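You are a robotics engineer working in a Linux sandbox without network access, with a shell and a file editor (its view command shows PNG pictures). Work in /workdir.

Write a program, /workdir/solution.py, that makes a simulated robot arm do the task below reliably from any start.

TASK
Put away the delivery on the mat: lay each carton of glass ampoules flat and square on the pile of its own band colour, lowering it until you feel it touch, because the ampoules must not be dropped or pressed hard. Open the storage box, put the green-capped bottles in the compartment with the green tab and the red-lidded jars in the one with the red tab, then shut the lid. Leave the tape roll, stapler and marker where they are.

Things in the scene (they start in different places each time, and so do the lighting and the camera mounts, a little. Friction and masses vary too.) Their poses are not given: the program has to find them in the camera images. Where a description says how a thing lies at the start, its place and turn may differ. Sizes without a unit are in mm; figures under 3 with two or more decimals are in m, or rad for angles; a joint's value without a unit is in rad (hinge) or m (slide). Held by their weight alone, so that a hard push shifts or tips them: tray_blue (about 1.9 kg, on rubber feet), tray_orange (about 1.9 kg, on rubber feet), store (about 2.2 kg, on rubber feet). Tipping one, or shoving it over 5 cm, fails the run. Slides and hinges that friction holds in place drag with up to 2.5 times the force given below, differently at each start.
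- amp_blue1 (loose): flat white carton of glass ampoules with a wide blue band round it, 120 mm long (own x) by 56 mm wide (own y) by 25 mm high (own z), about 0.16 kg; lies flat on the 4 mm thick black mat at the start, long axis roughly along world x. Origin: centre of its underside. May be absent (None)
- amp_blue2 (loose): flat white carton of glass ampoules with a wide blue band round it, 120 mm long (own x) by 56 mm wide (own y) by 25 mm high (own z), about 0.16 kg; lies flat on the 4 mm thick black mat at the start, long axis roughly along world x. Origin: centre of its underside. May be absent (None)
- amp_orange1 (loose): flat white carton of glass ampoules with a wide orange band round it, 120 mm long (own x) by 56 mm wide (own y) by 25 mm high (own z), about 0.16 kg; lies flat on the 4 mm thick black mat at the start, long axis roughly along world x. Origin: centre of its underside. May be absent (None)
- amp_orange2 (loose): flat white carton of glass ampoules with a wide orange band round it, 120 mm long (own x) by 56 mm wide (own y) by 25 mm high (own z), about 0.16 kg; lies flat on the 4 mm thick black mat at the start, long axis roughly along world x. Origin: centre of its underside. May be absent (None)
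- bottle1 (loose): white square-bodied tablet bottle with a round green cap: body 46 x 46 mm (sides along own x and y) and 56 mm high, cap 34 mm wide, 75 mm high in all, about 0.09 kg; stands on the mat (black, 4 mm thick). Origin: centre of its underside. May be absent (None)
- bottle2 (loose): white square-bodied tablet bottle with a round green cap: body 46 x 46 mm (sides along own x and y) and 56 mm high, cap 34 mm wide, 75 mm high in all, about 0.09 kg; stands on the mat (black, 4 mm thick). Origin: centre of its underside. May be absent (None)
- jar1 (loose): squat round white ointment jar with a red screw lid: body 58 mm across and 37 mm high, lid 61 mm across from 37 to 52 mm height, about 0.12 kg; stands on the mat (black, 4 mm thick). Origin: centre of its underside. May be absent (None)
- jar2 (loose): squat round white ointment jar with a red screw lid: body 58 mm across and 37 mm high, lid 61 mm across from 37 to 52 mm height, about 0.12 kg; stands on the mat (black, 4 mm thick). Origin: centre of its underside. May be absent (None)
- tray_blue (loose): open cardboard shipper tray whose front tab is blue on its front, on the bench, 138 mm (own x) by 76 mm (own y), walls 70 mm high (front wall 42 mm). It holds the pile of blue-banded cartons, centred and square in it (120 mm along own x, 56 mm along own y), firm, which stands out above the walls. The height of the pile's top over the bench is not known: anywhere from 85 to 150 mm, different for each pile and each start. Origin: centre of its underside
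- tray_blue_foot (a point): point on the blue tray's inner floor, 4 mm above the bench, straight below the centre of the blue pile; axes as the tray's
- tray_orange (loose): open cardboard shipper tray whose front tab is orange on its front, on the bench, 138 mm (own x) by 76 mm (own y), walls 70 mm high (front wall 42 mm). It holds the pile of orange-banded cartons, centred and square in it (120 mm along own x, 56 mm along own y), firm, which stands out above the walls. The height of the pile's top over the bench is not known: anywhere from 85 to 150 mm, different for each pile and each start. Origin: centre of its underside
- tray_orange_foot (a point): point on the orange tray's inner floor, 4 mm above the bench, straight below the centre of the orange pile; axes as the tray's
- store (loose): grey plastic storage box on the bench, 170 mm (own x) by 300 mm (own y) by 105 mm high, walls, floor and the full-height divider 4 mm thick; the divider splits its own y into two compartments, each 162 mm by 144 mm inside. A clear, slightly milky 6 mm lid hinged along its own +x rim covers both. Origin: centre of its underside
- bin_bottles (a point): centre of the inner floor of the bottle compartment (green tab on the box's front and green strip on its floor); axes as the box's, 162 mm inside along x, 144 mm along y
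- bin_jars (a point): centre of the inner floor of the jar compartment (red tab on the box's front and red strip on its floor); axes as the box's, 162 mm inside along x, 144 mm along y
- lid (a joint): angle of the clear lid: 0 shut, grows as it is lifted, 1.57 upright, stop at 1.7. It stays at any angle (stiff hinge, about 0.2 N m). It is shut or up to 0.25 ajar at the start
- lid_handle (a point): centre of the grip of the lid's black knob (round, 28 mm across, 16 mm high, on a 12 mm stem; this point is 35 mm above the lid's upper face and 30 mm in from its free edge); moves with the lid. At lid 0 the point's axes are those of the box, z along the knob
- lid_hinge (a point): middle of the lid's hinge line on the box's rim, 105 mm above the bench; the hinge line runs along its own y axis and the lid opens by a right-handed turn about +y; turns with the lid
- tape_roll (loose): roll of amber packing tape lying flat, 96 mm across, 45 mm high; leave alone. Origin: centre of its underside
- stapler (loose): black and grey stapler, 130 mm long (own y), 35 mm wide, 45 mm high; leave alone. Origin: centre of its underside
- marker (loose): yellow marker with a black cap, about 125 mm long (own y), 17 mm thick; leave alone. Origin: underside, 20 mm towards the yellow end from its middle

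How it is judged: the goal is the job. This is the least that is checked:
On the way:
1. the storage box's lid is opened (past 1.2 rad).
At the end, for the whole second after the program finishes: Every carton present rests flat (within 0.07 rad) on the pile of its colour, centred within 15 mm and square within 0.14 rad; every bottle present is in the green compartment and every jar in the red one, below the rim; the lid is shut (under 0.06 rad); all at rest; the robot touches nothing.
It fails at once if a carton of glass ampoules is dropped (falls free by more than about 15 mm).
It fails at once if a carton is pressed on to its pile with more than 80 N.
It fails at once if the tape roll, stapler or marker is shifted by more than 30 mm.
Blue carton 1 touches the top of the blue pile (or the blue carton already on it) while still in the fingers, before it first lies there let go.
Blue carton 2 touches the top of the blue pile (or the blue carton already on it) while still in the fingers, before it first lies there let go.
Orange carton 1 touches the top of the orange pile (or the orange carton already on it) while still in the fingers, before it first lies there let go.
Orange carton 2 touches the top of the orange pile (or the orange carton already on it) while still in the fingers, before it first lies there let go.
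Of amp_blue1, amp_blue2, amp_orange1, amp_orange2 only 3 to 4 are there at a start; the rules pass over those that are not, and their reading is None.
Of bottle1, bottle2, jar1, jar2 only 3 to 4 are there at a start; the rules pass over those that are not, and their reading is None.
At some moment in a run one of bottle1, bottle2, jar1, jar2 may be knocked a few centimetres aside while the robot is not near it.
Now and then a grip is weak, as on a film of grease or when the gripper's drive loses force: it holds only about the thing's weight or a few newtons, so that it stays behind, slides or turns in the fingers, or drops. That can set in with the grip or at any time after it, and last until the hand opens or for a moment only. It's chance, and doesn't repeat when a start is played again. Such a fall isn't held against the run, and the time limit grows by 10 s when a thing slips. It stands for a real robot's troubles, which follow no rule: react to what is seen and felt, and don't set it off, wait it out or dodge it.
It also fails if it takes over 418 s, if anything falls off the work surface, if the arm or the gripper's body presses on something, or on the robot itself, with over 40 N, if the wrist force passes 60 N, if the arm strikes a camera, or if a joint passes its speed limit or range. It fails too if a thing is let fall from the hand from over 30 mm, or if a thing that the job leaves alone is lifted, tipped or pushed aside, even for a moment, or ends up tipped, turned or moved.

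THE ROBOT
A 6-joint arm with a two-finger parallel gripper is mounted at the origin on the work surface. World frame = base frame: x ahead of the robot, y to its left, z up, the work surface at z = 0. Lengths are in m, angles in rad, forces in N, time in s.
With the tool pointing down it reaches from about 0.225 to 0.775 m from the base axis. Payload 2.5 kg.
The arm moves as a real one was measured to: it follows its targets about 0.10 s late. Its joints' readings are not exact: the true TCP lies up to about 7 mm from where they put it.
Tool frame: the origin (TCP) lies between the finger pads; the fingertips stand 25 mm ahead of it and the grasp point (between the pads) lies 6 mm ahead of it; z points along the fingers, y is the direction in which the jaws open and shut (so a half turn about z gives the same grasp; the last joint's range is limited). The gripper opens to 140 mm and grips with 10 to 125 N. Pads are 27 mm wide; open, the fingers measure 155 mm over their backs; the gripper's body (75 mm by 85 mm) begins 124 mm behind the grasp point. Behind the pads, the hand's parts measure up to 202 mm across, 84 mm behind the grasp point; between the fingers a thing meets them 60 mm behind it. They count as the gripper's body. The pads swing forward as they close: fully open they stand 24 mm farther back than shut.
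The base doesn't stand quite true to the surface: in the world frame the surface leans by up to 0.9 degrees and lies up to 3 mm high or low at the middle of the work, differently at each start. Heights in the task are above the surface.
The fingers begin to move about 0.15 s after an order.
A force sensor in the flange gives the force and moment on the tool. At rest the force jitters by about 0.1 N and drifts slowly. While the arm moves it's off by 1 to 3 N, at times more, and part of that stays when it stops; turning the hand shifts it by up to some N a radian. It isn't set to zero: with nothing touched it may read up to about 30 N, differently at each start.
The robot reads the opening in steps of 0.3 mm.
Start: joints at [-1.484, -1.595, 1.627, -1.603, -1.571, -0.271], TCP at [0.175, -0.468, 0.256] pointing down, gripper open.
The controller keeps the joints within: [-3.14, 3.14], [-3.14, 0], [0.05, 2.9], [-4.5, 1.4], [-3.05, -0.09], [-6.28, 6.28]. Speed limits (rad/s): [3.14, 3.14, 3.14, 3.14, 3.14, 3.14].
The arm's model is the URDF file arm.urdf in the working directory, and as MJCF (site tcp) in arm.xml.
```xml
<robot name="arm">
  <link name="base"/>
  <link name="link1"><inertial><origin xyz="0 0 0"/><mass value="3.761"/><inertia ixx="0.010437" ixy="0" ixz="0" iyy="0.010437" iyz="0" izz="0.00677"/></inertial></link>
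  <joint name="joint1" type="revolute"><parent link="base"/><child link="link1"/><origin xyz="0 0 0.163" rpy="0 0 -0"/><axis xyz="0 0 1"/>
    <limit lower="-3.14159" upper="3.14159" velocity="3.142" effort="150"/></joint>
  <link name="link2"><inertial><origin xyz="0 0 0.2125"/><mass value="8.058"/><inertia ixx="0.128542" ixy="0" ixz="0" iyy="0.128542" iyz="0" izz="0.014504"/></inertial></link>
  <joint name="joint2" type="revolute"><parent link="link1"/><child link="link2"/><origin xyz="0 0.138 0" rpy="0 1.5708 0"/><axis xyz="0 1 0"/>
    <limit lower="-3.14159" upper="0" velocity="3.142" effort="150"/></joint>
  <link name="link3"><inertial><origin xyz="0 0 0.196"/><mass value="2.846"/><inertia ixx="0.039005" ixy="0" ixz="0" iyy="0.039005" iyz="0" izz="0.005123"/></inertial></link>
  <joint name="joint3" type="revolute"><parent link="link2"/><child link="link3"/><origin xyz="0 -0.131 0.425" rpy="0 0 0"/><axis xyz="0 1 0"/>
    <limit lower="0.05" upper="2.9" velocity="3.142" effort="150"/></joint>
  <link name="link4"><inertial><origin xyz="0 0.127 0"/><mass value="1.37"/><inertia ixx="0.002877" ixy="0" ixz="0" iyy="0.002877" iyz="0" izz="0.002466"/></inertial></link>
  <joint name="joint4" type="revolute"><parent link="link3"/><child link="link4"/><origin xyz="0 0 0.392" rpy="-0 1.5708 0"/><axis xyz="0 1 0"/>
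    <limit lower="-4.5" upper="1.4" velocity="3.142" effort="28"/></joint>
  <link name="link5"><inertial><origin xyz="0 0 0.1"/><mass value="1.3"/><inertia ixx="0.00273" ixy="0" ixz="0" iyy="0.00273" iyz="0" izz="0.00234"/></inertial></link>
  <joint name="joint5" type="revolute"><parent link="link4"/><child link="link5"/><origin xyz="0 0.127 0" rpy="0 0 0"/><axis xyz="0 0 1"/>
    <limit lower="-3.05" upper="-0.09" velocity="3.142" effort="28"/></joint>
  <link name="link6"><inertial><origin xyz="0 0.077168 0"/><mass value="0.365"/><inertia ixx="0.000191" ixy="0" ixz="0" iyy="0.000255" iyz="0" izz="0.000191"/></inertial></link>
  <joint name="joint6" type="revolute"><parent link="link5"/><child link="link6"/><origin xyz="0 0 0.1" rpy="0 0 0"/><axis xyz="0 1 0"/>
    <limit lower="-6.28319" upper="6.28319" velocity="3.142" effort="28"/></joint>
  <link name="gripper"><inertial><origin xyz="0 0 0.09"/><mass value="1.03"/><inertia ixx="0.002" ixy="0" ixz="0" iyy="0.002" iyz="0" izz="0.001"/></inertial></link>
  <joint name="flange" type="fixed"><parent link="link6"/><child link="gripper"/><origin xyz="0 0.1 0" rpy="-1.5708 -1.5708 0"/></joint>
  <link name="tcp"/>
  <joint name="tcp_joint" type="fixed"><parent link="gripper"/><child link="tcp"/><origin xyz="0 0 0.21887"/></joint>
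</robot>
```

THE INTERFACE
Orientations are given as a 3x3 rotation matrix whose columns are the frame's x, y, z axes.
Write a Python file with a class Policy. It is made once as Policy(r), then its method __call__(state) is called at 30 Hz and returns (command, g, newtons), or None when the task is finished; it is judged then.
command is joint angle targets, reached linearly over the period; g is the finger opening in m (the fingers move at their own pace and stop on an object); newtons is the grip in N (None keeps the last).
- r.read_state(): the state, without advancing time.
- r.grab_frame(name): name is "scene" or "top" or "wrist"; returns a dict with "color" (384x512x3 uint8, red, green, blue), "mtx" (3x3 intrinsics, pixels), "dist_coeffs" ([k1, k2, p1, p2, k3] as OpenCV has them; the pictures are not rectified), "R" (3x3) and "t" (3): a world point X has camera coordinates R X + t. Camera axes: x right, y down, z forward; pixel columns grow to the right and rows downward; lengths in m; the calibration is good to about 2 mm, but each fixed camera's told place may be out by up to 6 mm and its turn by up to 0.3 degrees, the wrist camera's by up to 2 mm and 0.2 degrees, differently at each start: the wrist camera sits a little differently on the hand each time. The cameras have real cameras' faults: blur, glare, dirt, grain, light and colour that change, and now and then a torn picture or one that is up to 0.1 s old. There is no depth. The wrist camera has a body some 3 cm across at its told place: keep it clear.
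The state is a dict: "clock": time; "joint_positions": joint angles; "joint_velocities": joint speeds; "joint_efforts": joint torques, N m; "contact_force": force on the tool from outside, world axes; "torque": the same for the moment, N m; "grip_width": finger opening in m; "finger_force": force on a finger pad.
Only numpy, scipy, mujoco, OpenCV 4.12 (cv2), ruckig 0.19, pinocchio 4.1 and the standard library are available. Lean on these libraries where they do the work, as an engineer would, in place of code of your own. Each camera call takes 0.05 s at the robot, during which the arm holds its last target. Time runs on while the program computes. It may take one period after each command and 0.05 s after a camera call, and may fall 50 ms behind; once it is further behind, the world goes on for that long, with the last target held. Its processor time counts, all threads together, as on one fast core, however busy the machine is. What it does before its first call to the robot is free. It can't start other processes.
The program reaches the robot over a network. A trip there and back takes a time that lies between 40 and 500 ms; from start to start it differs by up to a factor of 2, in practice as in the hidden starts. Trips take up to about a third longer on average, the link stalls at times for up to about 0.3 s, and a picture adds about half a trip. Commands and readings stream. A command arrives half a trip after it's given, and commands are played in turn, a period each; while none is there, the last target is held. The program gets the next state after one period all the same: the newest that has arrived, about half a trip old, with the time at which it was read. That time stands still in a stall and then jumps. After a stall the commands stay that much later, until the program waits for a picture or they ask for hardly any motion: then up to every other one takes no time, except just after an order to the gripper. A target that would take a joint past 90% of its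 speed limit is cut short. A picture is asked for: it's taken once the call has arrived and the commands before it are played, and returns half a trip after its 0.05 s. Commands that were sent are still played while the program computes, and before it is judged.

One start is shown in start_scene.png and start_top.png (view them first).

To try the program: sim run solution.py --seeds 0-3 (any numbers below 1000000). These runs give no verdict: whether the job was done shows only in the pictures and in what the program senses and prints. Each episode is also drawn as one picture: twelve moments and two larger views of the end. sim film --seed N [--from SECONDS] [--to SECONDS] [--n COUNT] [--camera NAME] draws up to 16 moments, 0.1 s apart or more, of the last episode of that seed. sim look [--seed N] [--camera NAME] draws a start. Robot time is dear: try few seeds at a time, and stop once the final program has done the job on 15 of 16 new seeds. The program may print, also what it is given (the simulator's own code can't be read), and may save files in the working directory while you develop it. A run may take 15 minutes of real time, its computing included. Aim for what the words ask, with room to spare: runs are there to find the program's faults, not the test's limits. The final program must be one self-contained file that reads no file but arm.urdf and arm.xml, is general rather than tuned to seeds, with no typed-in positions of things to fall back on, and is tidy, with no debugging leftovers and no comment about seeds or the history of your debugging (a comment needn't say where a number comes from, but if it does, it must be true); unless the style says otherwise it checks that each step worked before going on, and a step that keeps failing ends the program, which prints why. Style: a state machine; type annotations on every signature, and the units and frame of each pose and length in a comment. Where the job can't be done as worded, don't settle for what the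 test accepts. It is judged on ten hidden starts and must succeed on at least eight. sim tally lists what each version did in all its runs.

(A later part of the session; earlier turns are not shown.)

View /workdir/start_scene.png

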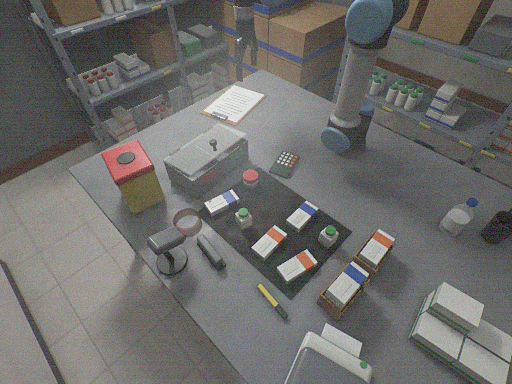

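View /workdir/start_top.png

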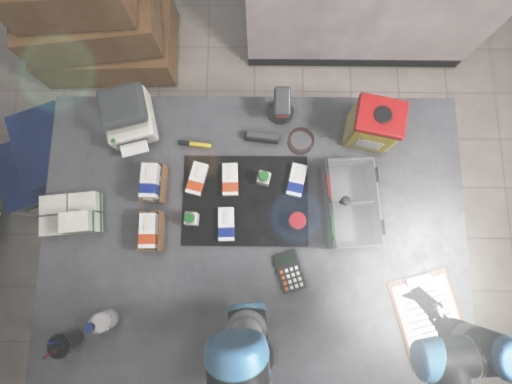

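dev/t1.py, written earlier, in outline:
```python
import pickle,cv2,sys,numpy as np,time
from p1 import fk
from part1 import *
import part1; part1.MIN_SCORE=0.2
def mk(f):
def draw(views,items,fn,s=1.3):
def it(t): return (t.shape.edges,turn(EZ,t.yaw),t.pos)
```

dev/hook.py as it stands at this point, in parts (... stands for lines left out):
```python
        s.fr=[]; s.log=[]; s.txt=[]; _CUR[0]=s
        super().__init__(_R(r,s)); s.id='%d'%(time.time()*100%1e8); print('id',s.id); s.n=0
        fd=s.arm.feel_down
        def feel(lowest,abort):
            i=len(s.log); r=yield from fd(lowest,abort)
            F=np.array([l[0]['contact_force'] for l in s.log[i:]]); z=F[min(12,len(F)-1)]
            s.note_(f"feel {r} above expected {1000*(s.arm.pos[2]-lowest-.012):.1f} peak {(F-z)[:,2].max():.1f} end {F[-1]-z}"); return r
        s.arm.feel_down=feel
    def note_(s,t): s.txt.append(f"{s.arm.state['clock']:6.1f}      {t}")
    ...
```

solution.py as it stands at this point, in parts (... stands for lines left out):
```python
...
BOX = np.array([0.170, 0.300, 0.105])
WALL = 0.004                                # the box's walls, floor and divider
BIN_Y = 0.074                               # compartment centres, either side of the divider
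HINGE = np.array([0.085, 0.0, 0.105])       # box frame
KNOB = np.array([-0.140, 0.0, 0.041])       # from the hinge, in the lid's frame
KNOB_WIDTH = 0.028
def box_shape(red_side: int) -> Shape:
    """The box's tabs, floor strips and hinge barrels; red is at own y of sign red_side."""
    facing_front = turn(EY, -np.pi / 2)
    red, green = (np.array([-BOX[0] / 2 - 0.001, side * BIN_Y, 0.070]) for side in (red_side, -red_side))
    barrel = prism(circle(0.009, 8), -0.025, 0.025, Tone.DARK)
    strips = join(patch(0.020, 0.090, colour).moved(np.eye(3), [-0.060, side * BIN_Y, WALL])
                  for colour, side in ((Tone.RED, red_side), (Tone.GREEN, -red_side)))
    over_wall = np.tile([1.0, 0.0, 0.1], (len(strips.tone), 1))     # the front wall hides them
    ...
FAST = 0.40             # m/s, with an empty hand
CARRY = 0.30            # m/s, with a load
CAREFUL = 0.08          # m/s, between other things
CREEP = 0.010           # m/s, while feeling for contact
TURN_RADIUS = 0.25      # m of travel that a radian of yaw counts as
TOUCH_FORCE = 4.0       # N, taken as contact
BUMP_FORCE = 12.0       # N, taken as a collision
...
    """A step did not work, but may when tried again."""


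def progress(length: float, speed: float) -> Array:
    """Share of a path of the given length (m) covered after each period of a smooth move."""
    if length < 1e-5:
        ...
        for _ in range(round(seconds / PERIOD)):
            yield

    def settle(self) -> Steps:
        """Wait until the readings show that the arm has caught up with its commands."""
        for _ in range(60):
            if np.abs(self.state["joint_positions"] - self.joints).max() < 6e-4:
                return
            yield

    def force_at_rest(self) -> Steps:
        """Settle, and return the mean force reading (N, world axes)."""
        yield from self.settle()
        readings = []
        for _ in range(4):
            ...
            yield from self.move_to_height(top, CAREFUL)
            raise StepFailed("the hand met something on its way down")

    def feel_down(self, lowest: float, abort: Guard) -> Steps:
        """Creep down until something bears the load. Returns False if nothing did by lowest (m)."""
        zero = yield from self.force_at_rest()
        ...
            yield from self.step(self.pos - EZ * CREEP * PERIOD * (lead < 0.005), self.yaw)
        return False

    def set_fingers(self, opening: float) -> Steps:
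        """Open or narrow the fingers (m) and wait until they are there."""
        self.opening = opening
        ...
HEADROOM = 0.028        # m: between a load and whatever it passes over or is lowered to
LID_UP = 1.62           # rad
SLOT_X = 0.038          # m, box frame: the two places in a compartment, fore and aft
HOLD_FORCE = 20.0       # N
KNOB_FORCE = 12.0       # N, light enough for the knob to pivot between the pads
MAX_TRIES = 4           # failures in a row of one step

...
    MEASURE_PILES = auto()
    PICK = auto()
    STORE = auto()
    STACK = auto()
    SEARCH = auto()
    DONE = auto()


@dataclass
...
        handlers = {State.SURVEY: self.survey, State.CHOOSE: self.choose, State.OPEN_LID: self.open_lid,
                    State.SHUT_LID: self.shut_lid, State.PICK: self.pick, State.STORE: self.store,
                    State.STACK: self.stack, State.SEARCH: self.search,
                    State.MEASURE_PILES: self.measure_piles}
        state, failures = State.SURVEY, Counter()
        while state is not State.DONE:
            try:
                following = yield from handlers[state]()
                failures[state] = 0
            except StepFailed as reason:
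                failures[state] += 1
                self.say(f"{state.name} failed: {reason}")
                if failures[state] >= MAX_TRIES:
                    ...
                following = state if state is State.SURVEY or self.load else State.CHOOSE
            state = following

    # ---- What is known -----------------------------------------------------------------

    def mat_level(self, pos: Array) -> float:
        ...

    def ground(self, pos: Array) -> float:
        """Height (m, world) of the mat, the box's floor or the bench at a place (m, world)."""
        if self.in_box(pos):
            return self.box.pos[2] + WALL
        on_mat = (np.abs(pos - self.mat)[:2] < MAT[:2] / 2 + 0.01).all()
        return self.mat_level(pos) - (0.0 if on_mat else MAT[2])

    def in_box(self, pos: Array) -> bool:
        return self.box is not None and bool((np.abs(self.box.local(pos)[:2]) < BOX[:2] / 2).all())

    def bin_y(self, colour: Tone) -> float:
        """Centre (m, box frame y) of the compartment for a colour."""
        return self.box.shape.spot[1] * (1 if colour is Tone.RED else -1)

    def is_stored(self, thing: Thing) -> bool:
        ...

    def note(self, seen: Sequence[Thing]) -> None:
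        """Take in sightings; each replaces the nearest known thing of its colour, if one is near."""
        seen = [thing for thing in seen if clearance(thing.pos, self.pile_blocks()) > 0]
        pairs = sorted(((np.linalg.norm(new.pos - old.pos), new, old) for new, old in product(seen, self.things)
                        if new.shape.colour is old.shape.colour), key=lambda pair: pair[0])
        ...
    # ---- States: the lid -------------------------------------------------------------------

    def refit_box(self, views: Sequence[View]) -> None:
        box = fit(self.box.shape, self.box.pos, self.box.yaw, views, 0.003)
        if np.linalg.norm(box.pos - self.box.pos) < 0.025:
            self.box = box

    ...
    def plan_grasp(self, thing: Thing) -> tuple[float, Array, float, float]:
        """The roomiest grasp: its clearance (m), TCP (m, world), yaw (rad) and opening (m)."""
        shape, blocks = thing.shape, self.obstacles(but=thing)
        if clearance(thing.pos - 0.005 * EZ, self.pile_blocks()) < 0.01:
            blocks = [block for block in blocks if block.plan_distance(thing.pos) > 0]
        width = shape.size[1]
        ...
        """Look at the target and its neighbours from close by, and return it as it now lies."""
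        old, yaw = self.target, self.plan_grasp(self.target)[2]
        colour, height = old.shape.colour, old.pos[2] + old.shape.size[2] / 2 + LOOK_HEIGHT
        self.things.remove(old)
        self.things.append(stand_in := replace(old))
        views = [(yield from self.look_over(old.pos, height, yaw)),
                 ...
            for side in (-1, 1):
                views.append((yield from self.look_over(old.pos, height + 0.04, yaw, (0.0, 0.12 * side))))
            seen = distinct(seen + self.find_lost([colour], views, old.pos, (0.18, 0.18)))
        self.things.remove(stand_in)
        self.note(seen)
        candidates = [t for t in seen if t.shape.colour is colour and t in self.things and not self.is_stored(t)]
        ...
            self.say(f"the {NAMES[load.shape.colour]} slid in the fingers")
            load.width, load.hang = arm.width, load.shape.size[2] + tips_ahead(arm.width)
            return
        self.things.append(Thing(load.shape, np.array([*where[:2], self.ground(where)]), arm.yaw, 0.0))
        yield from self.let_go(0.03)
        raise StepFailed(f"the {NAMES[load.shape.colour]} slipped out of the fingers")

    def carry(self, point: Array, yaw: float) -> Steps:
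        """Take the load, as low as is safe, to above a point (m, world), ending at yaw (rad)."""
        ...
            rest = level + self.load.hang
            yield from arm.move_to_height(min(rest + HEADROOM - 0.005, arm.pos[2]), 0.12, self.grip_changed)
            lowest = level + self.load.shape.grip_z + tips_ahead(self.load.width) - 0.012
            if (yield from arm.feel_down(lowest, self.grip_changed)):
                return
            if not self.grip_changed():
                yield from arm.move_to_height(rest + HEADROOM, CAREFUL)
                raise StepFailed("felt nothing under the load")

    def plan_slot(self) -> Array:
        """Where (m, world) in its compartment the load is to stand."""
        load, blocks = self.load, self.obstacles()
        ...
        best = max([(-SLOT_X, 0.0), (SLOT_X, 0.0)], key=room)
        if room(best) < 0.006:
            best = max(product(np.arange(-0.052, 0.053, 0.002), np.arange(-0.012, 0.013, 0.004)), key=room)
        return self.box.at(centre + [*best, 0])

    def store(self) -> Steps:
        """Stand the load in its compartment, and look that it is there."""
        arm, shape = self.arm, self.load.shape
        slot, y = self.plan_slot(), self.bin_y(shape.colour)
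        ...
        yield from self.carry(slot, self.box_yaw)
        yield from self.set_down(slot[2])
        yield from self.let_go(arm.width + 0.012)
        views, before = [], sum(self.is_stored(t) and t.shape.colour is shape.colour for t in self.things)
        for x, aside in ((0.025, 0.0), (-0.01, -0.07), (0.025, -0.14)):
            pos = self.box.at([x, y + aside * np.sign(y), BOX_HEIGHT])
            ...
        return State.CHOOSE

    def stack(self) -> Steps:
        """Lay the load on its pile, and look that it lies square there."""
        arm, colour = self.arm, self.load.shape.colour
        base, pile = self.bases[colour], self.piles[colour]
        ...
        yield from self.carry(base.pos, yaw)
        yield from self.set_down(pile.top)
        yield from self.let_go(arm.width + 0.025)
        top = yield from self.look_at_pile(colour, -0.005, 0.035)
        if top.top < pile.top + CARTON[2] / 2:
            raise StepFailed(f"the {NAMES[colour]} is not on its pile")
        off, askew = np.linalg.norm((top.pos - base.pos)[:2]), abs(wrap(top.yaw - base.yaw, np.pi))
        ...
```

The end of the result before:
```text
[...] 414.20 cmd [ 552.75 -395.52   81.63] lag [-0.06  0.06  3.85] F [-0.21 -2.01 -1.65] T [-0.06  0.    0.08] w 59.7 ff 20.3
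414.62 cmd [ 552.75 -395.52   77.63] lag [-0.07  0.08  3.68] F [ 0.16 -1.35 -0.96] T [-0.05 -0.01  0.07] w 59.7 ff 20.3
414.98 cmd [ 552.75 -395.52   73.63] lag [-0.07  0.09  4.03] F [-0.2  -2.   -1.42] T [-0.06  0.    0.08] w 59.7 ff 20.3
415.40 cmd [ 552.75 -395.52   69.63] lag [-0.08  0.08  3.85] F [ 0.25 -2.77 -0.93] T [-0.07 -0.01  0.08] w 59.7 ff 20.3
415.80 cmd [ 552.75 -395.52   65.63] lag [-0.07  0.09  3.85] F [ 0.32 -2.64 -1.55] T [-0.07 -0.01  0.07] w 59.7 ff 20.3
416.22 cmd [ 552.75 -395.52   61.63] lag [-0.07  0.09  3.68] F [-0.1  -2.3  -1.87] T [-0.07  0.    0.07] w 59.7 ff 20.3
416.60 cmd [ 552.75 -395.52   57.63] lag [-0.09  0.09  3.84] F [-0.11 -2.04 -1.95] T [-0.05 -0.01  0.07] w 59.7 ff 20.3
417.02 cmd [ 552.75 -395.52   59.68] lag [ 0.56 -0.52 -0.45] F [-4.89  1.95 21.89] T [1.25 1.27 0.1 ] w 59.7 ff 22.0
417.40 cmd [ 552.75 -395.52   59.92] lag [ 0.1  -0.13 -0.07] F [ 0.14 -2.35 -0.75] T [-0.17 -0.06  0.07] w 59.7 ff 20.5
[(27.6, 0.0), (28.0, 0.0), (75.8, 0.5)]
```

```bash
cd /workdir; cat > dev/a4.py <<'E'
import sys; sys.path.append('.')
from t1 import draw,fk,pickle,np,mont,cv2
import solution as S
from solution import *
def mk(f):
    p,R=fk(f['q']); v=S.View(f,[c@R.T+p for c in S.hand_parts(f.get('w',.14))] if f['name']=='wrist' else ()); v.img=f['color'][...,::-1].copy(); return v
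if __name__=='__main__':
  fr,log=pickle.load(open('data/r22465298.pkl','rb')); V=[mk(f) for f in fr]
  b=Thing(BOXES[0],np.array([ 0.4829, -0.3504,0.0028]),-1.670,1); e=b.shape.edges; R=turn(EZ,b.yaw)
  def go(name,m,idx):
    r,p=refine(e.only(m),R,b.pos,[V[i] for i in idx],(.02,.02,.02,1e-4,1e-4,.05)); print(name,b.local(p)*1000)
  z=e.point[:,2]
  go('tabs',(z>.04)&(z<.09),[4,5,6]); go('tabs',(z>.04)&(z<.09),[9,11]); go('hinge',z>.09,[6,7]); go('hinge',z>.09,[8,10,11]); go('hinge',z>.09,[8]); go('strip',z<.01,[13]); go('strip',z<.01,[13,18,21])
  print(refine(KNOB_EDGES,*knob_pose(b,.18),V[8:12],(.02,.02,.02,.01,.01,.01))[1],knob_pose(b,.18)[1])
  draw([V[i] for i in (8,9,11,12,13,24)],[(e,R,b.pos),(KNOB_EDGES,*knob_pose(b,.18)),(KNOB_EDGES,*knob_pose(b,1.61))],'m.png')
E
python dev/a4.py
```

View /workdir/m.png

```text
tabs [-0.392  -5.9521  1.8546]
tabs [-1.5064  0.3826  8.2212]
hinge [ 2.8889 -3.3894 -4.7   ]
hinge [ 0.259  -0.7617 -0.3633]
hinge [ 3.6742 -3.347  -5.7116]
strip [-0.112   0.5675  3.8254]
strip [ 1.0342 -0.12    4.3766]
[ 0.4842 -0.3061  0.1731] [ 0.4874 -0.3052  0.1732]
```

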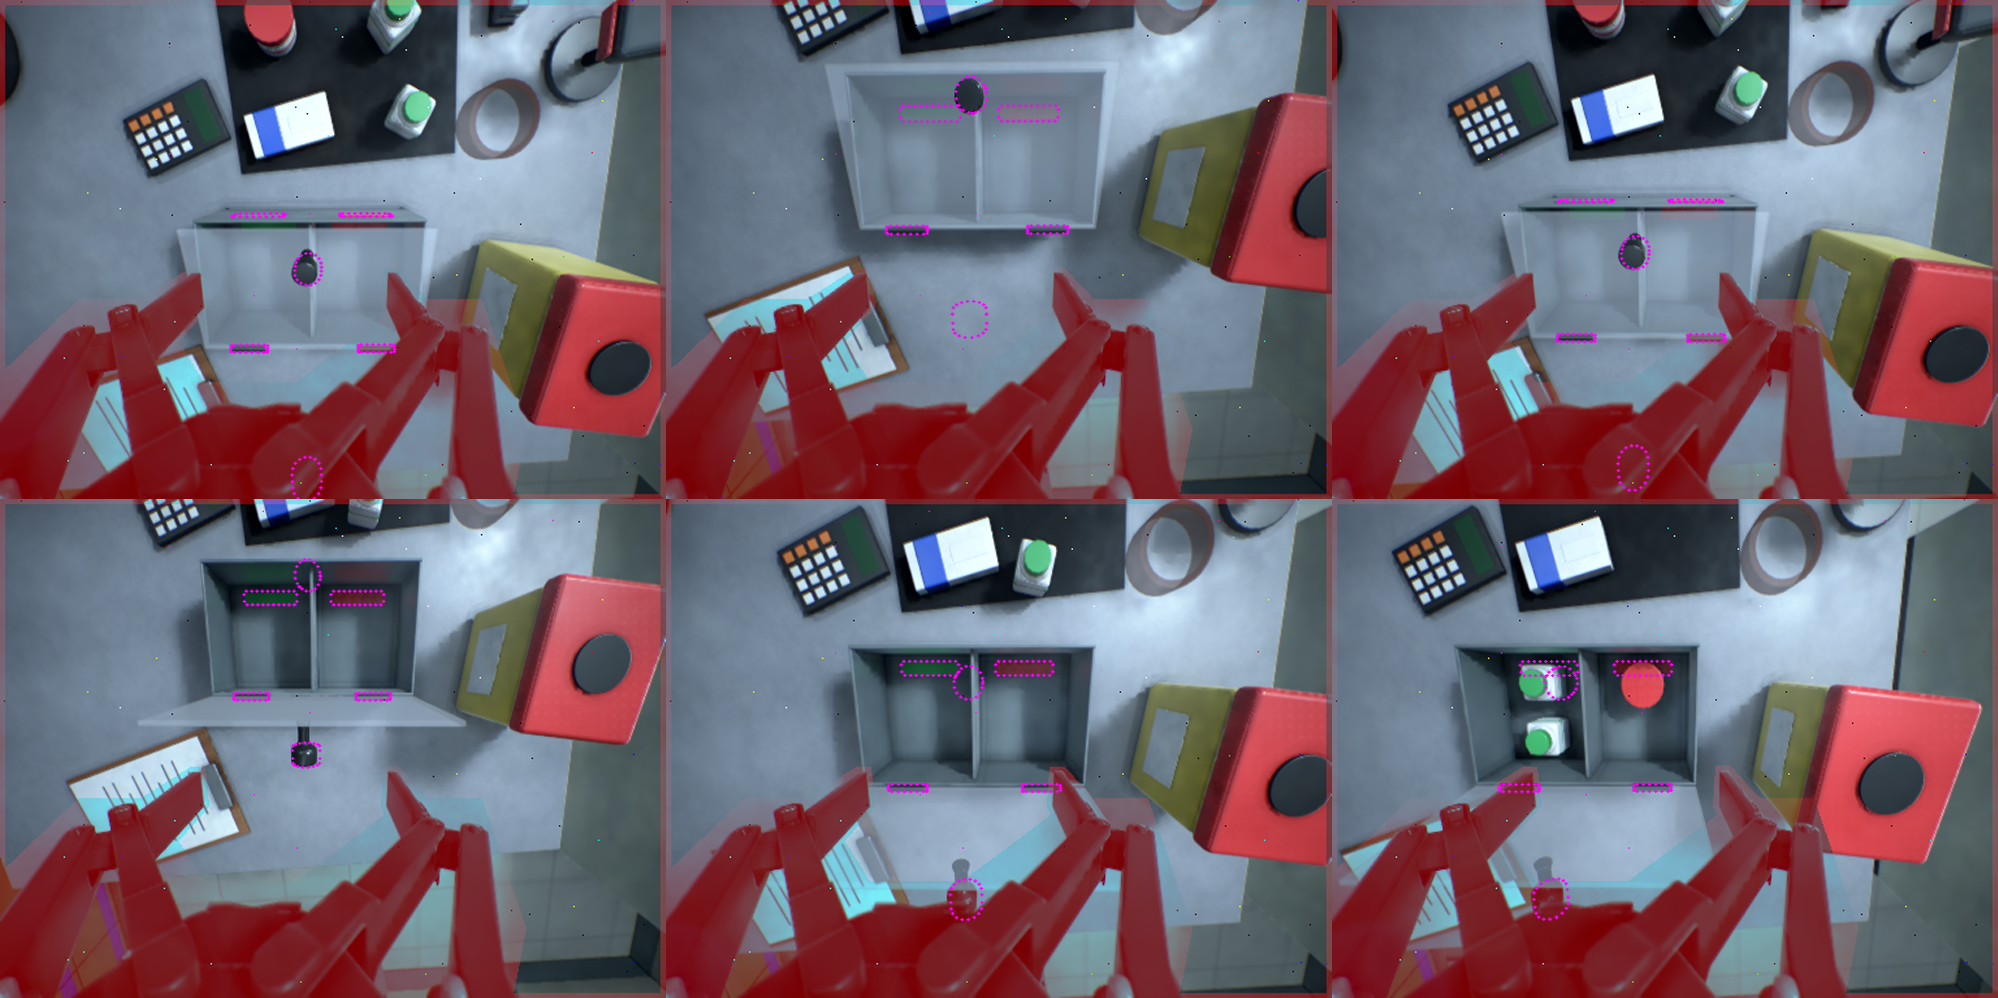

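```bash
cd /workdir; cat > dev/ed.py <<'E'
s=open('/workdir/solution.py').read()
def rep(a,b):
    global s
    assert s.count(a)==1,(s.count(a),a)
    s=s.replace(a,b)
def between(a,b,new):
    global s
    i=s.index(a); j=len(s) if b is None else s.index(b,i); s=s[:i]+new+s[j:]
def save(): open('/workdir/solution.py','w').write(s)
E
cat > dev/e1.py <<'E'
from ed import *
rep("side * BIN_Y, 0.070])","side * MARK_Y, 0.073])")
rep("[-0.060, side * BIN_Y, WALL]","[-0.060, side * MARK_Y, WALL]")
rep("HINGE = np","MARK_Y = 0.075                              # centres of their coloured tabs and strips\nHINGE = np")
rep("return self.box.shape.spot[1] * (1","return BIN_Y * np.sign(self.box.shape.spot[1]) * (1")
rep("CREEP = 0.010           # m/s, while feeling for contact\n","FEEL = 0.014            # m/s, while contact is possible\nCREEP = 0.003           # m/s, while contact is due\n")
between("    def settle(self)","    def force_at_rest",'''    def settle(self) -> Steps:
        """Wait until the readings show that the arm has caught up with its commands."""
        since = self.state["clock"]
        for _ in range(60):
            tolerance = 6e-4 if self.state["clock"] < since + 0.6 else 0.01     # rad; a load deflects it
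            if np.abs(self.state["joint_positions"] - self.joints).max() < tolerance:
                return
            yield

''')
between("    def feel_down","    def set_fingers",'''    def feel_down(self, expected: float, lowest: float, abort: Guard) -> Steps:
        """Lower the hand until something bears the load; returns whether anything did.

        expected and lowest are TCP heights (m, world). Readings come late and contact is
        stiff, so the hand creeps near the expected height and never runs far ahead of them.
        """
        zero, felt_before = (yield from self.force_at_rest())[2], False
        while self.pos[2] > lowest:
            if abort():
                return False
            if self.force[2] - zero > TOUCH_FORCE:
                # Commands still on their way make a real contact grow; then they are taken back.
                self.pos = np.array([*self.pos[:2], self.measured_pos[2]])
                self.joints = self.inverse(self.pos, self.yaw)
                peak = 0.0
                for _ in self.wait(0.5):
                    peak = max(peak, self.force[2] - zero)
                    yield
                if felt_before or peak > 1.5 * TOUCH_FORCE:
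                    return True
                felt_before = True
            speed = CREEP if self.pos[2] < expected + 0.005 else FEEL
            in_step = self.measured_pos[2] - self.pos[2] < 0.55 * max(speed, 0.004)
            yield from self.step(self.pos - EZ * speed * PERIOD * in_step, self.yaw)
        # In a weak grip the load slides, and little more than its weight is felt to go.
        return (yield from self.force_at_rest())[2] - zero > 0.4 * TOUCH_FORCE

''')
rep("HOLD_FORCE = 20.0       # N\n","HOLD_FORCE = 12.0       # N, so that a load slides in the pads before it is pressed hard\n")
rep("    STACK = auto()\n","    STACK = auto()\n    CHECK_BIN = auto()\n    CHECK_PILE = auto()\n")
rep("State.MEASURE_PILES: self.measure_piles}","State.MEASURE_PILES: self.measure_piles, State.CHECK_BIN: self.check_bin,\n                    State.CHECK_PILE: self.check_pile}")
rep("""        if self.in_box(pos):
            return self.box.pos[2] + WALL
""","""        if self.in_box(pos):
            return self.mat_level(pos) - MAT[2] + WALL
""")
rep("    def bin_y(self",'''    def on_pile(self, pos: Array) -> bool:
        return any(block.plan_distance(pos) < 0 for block in self.pile_blocks())

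    def bin_y(self''')
rep("if clearance(thing.pos, self.pile_blocks()) > 0]","if not self.on_pile(thing.pos)]")
rep("if clearance(thing.pos - 0.005 * EZ, self.pile_blocks()) < 0.01:","if self.on_pile(thing.pos):")
rep("""        box = fit(self.box.shape, self.box.pos, self.box.yaw, views, 0.003)
""","""        pos = np.array([*self.box.pos[:2], self.mat_level(self.box.pos) - MAT[2]])
        box = fit(self.box.shape, pos, self.box.yaw, views, 0.001)
""")
rep("""        self.things.remove(old)
        self.things.append(stand_in := replace(old))
""","""        if self.on_pile(old.pos):
            self.things.remove(old)
            top = yield from self.look_at_pile(colour, -0.005, 0.035)
            if top.top < self.piles[colour].top + CARTON[2] / 2:
                raise StepFailed(f"the {NAMES[colour]} has left its pile")
            self.things.append(replace(top, shape=old.shape))
            return self.things[-1]
""")
rep("self.things.remove(stand_in)","self.things.remove(old)")
rep("""        self.things.append(Thing(load.shape, np.array([*where[:2], self.ground(where)]), arm.yaw, 0.0))
        yield from self.let_go(0.03)
        raise StepFailed(f"the {NAMES[load.shape.colour]} slipped out of the fingers")
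""","""        self.target = Thing(load.shape, np.array([*where[:2], self.ground(where)]), arm.yaw, 0.0)
        self.say(f"the {NAMES[load.shape.colour]} slipped out of the fingers")
        yield from self.let_go(0.03)
        raise Dropped
""")
rep("def progress(",'''class Dropped(Exception):
    """The load has left the fingers."""


def progress(''')
rep("""            except StepFailed as reason:
""","""            except Dropped:
                following = self.after_drop()
            except StepFailed as reason:
""")
rep("    # ---- What is known",'''    def after_drop(self) -> State:
        """Where to look first for the target, which now stands for where the load was lost."""
        colour, pos = self.target.shape.colour, self.target.pos
        if self.is_stored(self.target):
            return State.CHECK_BIN
        if colour in CARTON_COLOURS and np.linalg.norm((pos - self.piles[colour].pos)[:2]) < 0.06:
            return State.CHECK_PILE
        self.things.append(self.target)
        return State.PICK

    # ---- What is known''')
rep("arm.feel_down(lowest, self.grip_changed)","arm.feel_down(rest, lowest, self.grip_changed)")
rep("return self.box.at(centre + [*best, 0])","slot = self.box.at(centre + [*best, 0])\n        return np.array([*slot[:2], self.ground(slot)])")
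rep('''        """Stand the load in its compartment, and look that it is there."""''','''        """Stand the load in its compartment."""''')
rep("""        views, before = [], sum(""",'''        return State.CHECK_BIN

    def check_bin(self) -> Steps:
        """Look that the target's compartment holds one more than it did."""
        shape = self.target.shape
        y = self.bin_y(shape.colour)
        views, before = [], sum(''')
rep('"""Lay the load on its pile, and look that it lies square there."""','"""Lay the load on its pile."""')
rep("""        top = yield from self.look_at_pile(colour, -0.005, 0.035)
        if top.top < pile.top""",'''        return State.CHECK_PILE

    def check_pile(self) -> Steps:
        """Look that the target's pile has grown by a carton that lies square on it."""
        colour = self.target.shape.colour
        base, pile = self.bases[colour], self.piles[colour]
        top = yield from self.look_at_pile(colour, -0.005, 0.035)
        if top.top < pile.top''')
save()
E
cd dev; python e1.py; cd ..; python - <<'E'
s=open('dev/hook.py').read()
s=s.replace("def feel(lowest,abort):","def feel(exp,lowest,abort):").replace("fd(lowest,abort)","fd(exp,lowest,abort)").replace("(s.arm.pos[2]-lowest-.012)","(s.arm.pos[2]-exp)")
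s=s.replace("    def plan_slot","    def fit_bench(s,v): super().fit_bench(v); s.note_(f'bench {s.mat} {s.slope}')\n    def plan_grasp(s,t):\n        r=super().plan_grasp(t); s.lastg=r; return r\n    def pick(s):\n        r=yield from super().pick(); s.note_(f'picked {s.lastg} w {s.load.width}'); return r\n    def plan_slot")
open('dev/hook.py','w').write(s)
E
rm data/r*.txt; time ./go 0,9; tail -n 200 data/r*.txt
```

```text
seed 0: ran (251.62 s, 7.12 s of it while the program computed)
  peaks (forces smoothed over 0.04 s; joint_speed as a share of its limit): {'wrist_N': 24.35, 'joint_speed': 0.65}
  printed:
    id 22521655
      13.6 s  on the mat: 1 orange carton, 2 blue carton, 2 bottle, 1 jar
      38.6 s  lid open at 1.61 rad
      62.0 s  bottle stored
      70.3 s  PICK failed: the bottle has moved
      91.6 s  bottle stored
     116.2 s  jar stored
     135.3 s  lid shut
     169.8 s  blue carton stacked, 1.7 mm off and 0.005 rad askew
     186.4 s  the orange carton slipped out of the fingers
     214.2 s  orange carton stacked, 1.5 mm off and 0.004 rad askew
     243.7 s  blue carton stacked, 1.7 mm off and 0.007 rad askew
     250.0 s  everything is put away
seed 9: ran (236.77 s, 5.47 s of it while the program computed)
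  peaks (forces smoothed over 0.04 s; joint_speed as a share of its limit): {'wrist_N': 30.52, 'joint_speed': 0.6}
  printed:
    id 22521655
      12.8 s  on the mat: 2 orange carton, 2 blue carton, 1 jar, 2 bottle
      36.4 s  lid open at 1.61 rad
      42.5 s  PICK failed: the jar has moved
      60.9 s  jar stored
      81.2 s  bottle stored
     101.6 s  bottle stored
     119.6 s  SHUT_LID failed: the lid is still 0.04 rad ajar
     132.6 s  lid shut
     162.5 s  orange carton stacked, 1.9 mm off and 0.000 rad askew
     185.1 s  blue carton stacked, 2.0 mm off and 0.000 rad askew
     207.1 s  blue carton stacked, 2.1 mm off and 0.001 rad askew
     229.0 s  orange carton stacked, 1.9 mm off and 0.002 rad askew
     235.2 s  everything is put away
seed 0 drawn, picture: /workdir/pics/film_8_0.png
seed 9 drawn, picture: /workdir/pics/film_8_9.png
2 run
   0.0      find_mat #2 cpu0.04 [0.55  0.03  0.004]
  13.6      find_things #8 cpu0.80 ORANGE[0] [0.456  0.0941 0.0043] 0.197 s0.80 | BLUE[0] [ 0.6108 -0.0243  0.0046] -0.035 s0.76 | GREEN[0] [ 0.6123 -0.1489  0.0051] 0.397 s0.75 | BLUE[0] [0.6173 0.2108 0.0074] 0.139 s0.72 | GREEN[0] [0.623  0.0831 0.0067] 0.643 s0.64 | RED[0] [0.4547 0.2162 0.0079] -0.000 s0.59
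  13.6      bench [0.55   0.03   0.0069] [-0.0007  0.0087  0.    ]
  13.6      find_pile #8 cpu0.86 BLUE[] [0.605  0.3567 0.1303] -0.019 s0.78
  13.6      find_pile #8 cpu0.81 ORANGE[] [0.4265 0.35   0.0925] -0.064 s0.67
  13.6      find_box #8 cpu1.24 RED[] [ 0.481  -0.3538  0.0035] -1.560 s0.61
  13.6 == on the mat: 1 orange carton, 2 blue carton, 2 bottle, 1 jar
  21.9      box RED[] [ 0.487  -0.3547  0.0004] -1.570 s0.36
  25.1      find_knob #12 cpu0.04 (0.20315863111885674, array([ 0.4858, -0.3081,  0.1753]))
  38.6      find_knob #13 cpu0.01 (1.6079906043231884, array([ 0.487 , -0.4848,  0.2408]))
  38.6 == lid open at 1.61 rad
  41.1      box RED[] [ 0.4864 -0.3523 -0.0004] -1.576 s0.57
  44.9      find_things #16 cpu0.09 GREEN[0] [ 0.6113 -0.1463  0.0075] 0.363 s0.70
  50.1      picked (0.012, array([ 0.6113, -0.1463,  0.0629]), 0.3629339092927255, np.float64(0.07)) w 0.045563
  50.1      slot [-0.038  -0.074   0.0044]
  59.4      feel True above expected 2.3 peak 19.3 end [0.4962 0.22   1.5111]
  62.0      find_things #17 cpu0.02 GREEN[0] [ 0.4137 -0.3146  0.0041] 1.547 s0.78
  62.0 == bottle stored
  66.2      find_things #19 cpu0.18 BLUE[0] [ 0.6138 -0.0239  0.0104] -0.038 s0.52
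  70.3      find_things #21 cpu0.12 GREEN[0] [0.5535 0.0995 0.0109] 0.729 s0.60
  70.3      find_things #21 cpu0.11 GREEN[0] [0.5552 0.0994 0.0198] 0.740 s0.57
  70.3 == PICK failed: the bottle has moved
  73.9      find_things #23 cpu0.24 GREEN[0] [0.554  0.0977 0.0088] 0.753 s0.64 | BLUE[0] [ 0.6142 -0.0257  0.0098] -0.024 s0.55 | RED[0] [0.4549 0.2149 0.0113] 0.000 s0.53 | ORANGE[0] [0.4597 0.0936 0.0086] 0.216 s0.45
  79.3      picked (0.010179981426944679, array([0.554 , 0.0977, 0.0642]), 0.7530616503147636, np.float64(0.07)) w 0.045563
  79.3      slot [ 0.038  -0.074   0.0038]
  88.9      feel True above expected 2.3 peak 16.0 end [-0.4736  0.1714  0.9963]
  91.6      find_things #24 cpu0.02 GREEN[0] [ 0.4137 -0.3146  0.004 ] 1.551 s0.78 | GREEN[0] [ 0.4125 -0.3914  0.0034] 1.551 s0.70
  91.6 == bottle stored
  96.0      find_things #26 cpu0.18 BLUE[0] [0.6194 0.2085 0.013 ] 0.130 s0.81 | RED[0] [0.4541 0.2137 0.0123] 0.000 s0.64
 101.0      picked (0.012, array([0.4541, 0.2137, 0.068 ]), 1.0471977191715998, np.float64(0.08499999999999999)) w 0.060279
 101.0      slot [-0.038   0.074   0.0043]
 113.6      feel True above expected -6.9 peak 14.3 end [0.5494 0.3201 0.7408]
 116.2      find_things #27 cpu0.01 RED[0] [ 0.5626 -0.316   0.0046] -0.000 s0.64
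 116.2 == jar stored
 121.4      find_knob #29 cpu0.03 (1.6099873665143725, array([ 0.4866, -0.4842,  0.2441]))
 135.3      find_knob #31 cpu0.02 (-0.0019011676041428283, array([ 0.4865, -0.2984,  0.145 ]))
 135.3 == lid shut
 140.2      find_pile #33 cpu0.05 BLUE[] [0.6044 0.3577 0.13  ] -0.027 s0.73
 143.5      find_pile #35 cpu0.10 ORANGE[] [0.4256 0.3483 0.0859] -0.072 s0.62
 147.8      find_things #37 cpu0.08 
 151.6      find_things #39 cpu0.16 BLUE[0] [ 0.6141 -0.0227  0.011 ] -0.031 s0.46
 151.6      find_things #39 cpu0.22 BLUE[0] [ 0.6146 -0.0228  0.0163] -0.033 s0.49
 157.8      picked (0.012, array([ 0.6146, -0.0228,  0.0467]), -0.03333290038237369, np.float64(0.08)) w 0.055185
 165.8      feel True above expected 3.7 peak 11.9 end [-0.8478  0.2152  1.8869]
 169.8      find_pile #41 cpu0.07 BLUE[] [0.6038 0.3561 0.1549] -0.021 s0.74
 169.8 == blue carton stacked, 1.7 mm off and 0.005 rad askew
 174.4      find_things #43 cpu0.06 ORANGE[0] [0.4602 0.0934 0.012 ] 0.215 s0.44
 178.3      find_things #45 cpu0.14 ORANGE[0] [0.4598 0.0929 0.0102] 0.226 s0.57
 178.3      find_things #45 cpu0.17 ORANGE[0] [0.4598 0.0948 0.0182] 0.180 s0.60
 184.3      picked (0.012, array([0.4598, 0.0948, 0.0485]), 0.18023417062722658, np.float64(0.08)) w 0.055467999999999996
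 186.4 == the orange carton slipped out of the fingers
 191.3      find_things #47 cpu0.11 BLUE[0] [0.619  0.2104 0.0141] 0.136 s0.52 | ORANGE[0] [0.4548 0.1137 0.0125] 0.141 s0.49
 195.1      find_things #49 cpu0.14 ORANGE[0] [0.4542 0.1136 0.0097] 0.139 s0.64
 195.1      find_things #49 cpu0.14 ORANGE[0] [0.4547 0.1137 0.0147] 0.141 s0.65
 201.1      picked (0.012, array([0.4547, 0.1137, 0.045 ]), 0.1406367960742183, np.float64(0.08)) w 0.055467999999999996
 209.3      feel True above expected 1.6 peak 16.0 end [0.43   0.3572 1.9364]
 214.2      find_pile #51 cpu0.09 ORANGE[] [0.4253 0.3469 0.1122] -0.068 s0.58
 214.2 == orange carton stacked, 1.5 mm off and 0.004 rad askew
 218.5      find_things #53 cpu0.20 BLUE[0] [0.6167 0.212  0.0115] 0.139 s0.47
 223.5      find_things #55 cpu0.20 BLUE[0] [0.6163 0.2121 0.0115] 0.128 s0.64
 223.5      find_things #55 cpu0.20 BLUE[0] [0.617  0.2131 0.0205] 0.105 s0.60
 229.7      picked (0.012, array([0.6163, 0.2121, 0.0418]), 0.12806732716204872, np.float64(0.08)) w 0.055467999999999996
 239.7      feel True above expected -3.7 peak 12.5 end [-1.0162 -0.0318  3.3453]
 243.7      find_pile #57 cpu0.07 BLUE[] [0.6041 0.356  0.1793] -0.019 s0.65
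 243.7 == blue carton stacked, 1.7 mm off and 0.007 rad askew
 249.3      find_things #60 cpu0.19 
 250.0 == everything is put away

real	4m16.991s
user	0m0.028s
sys	0m0.017s
```

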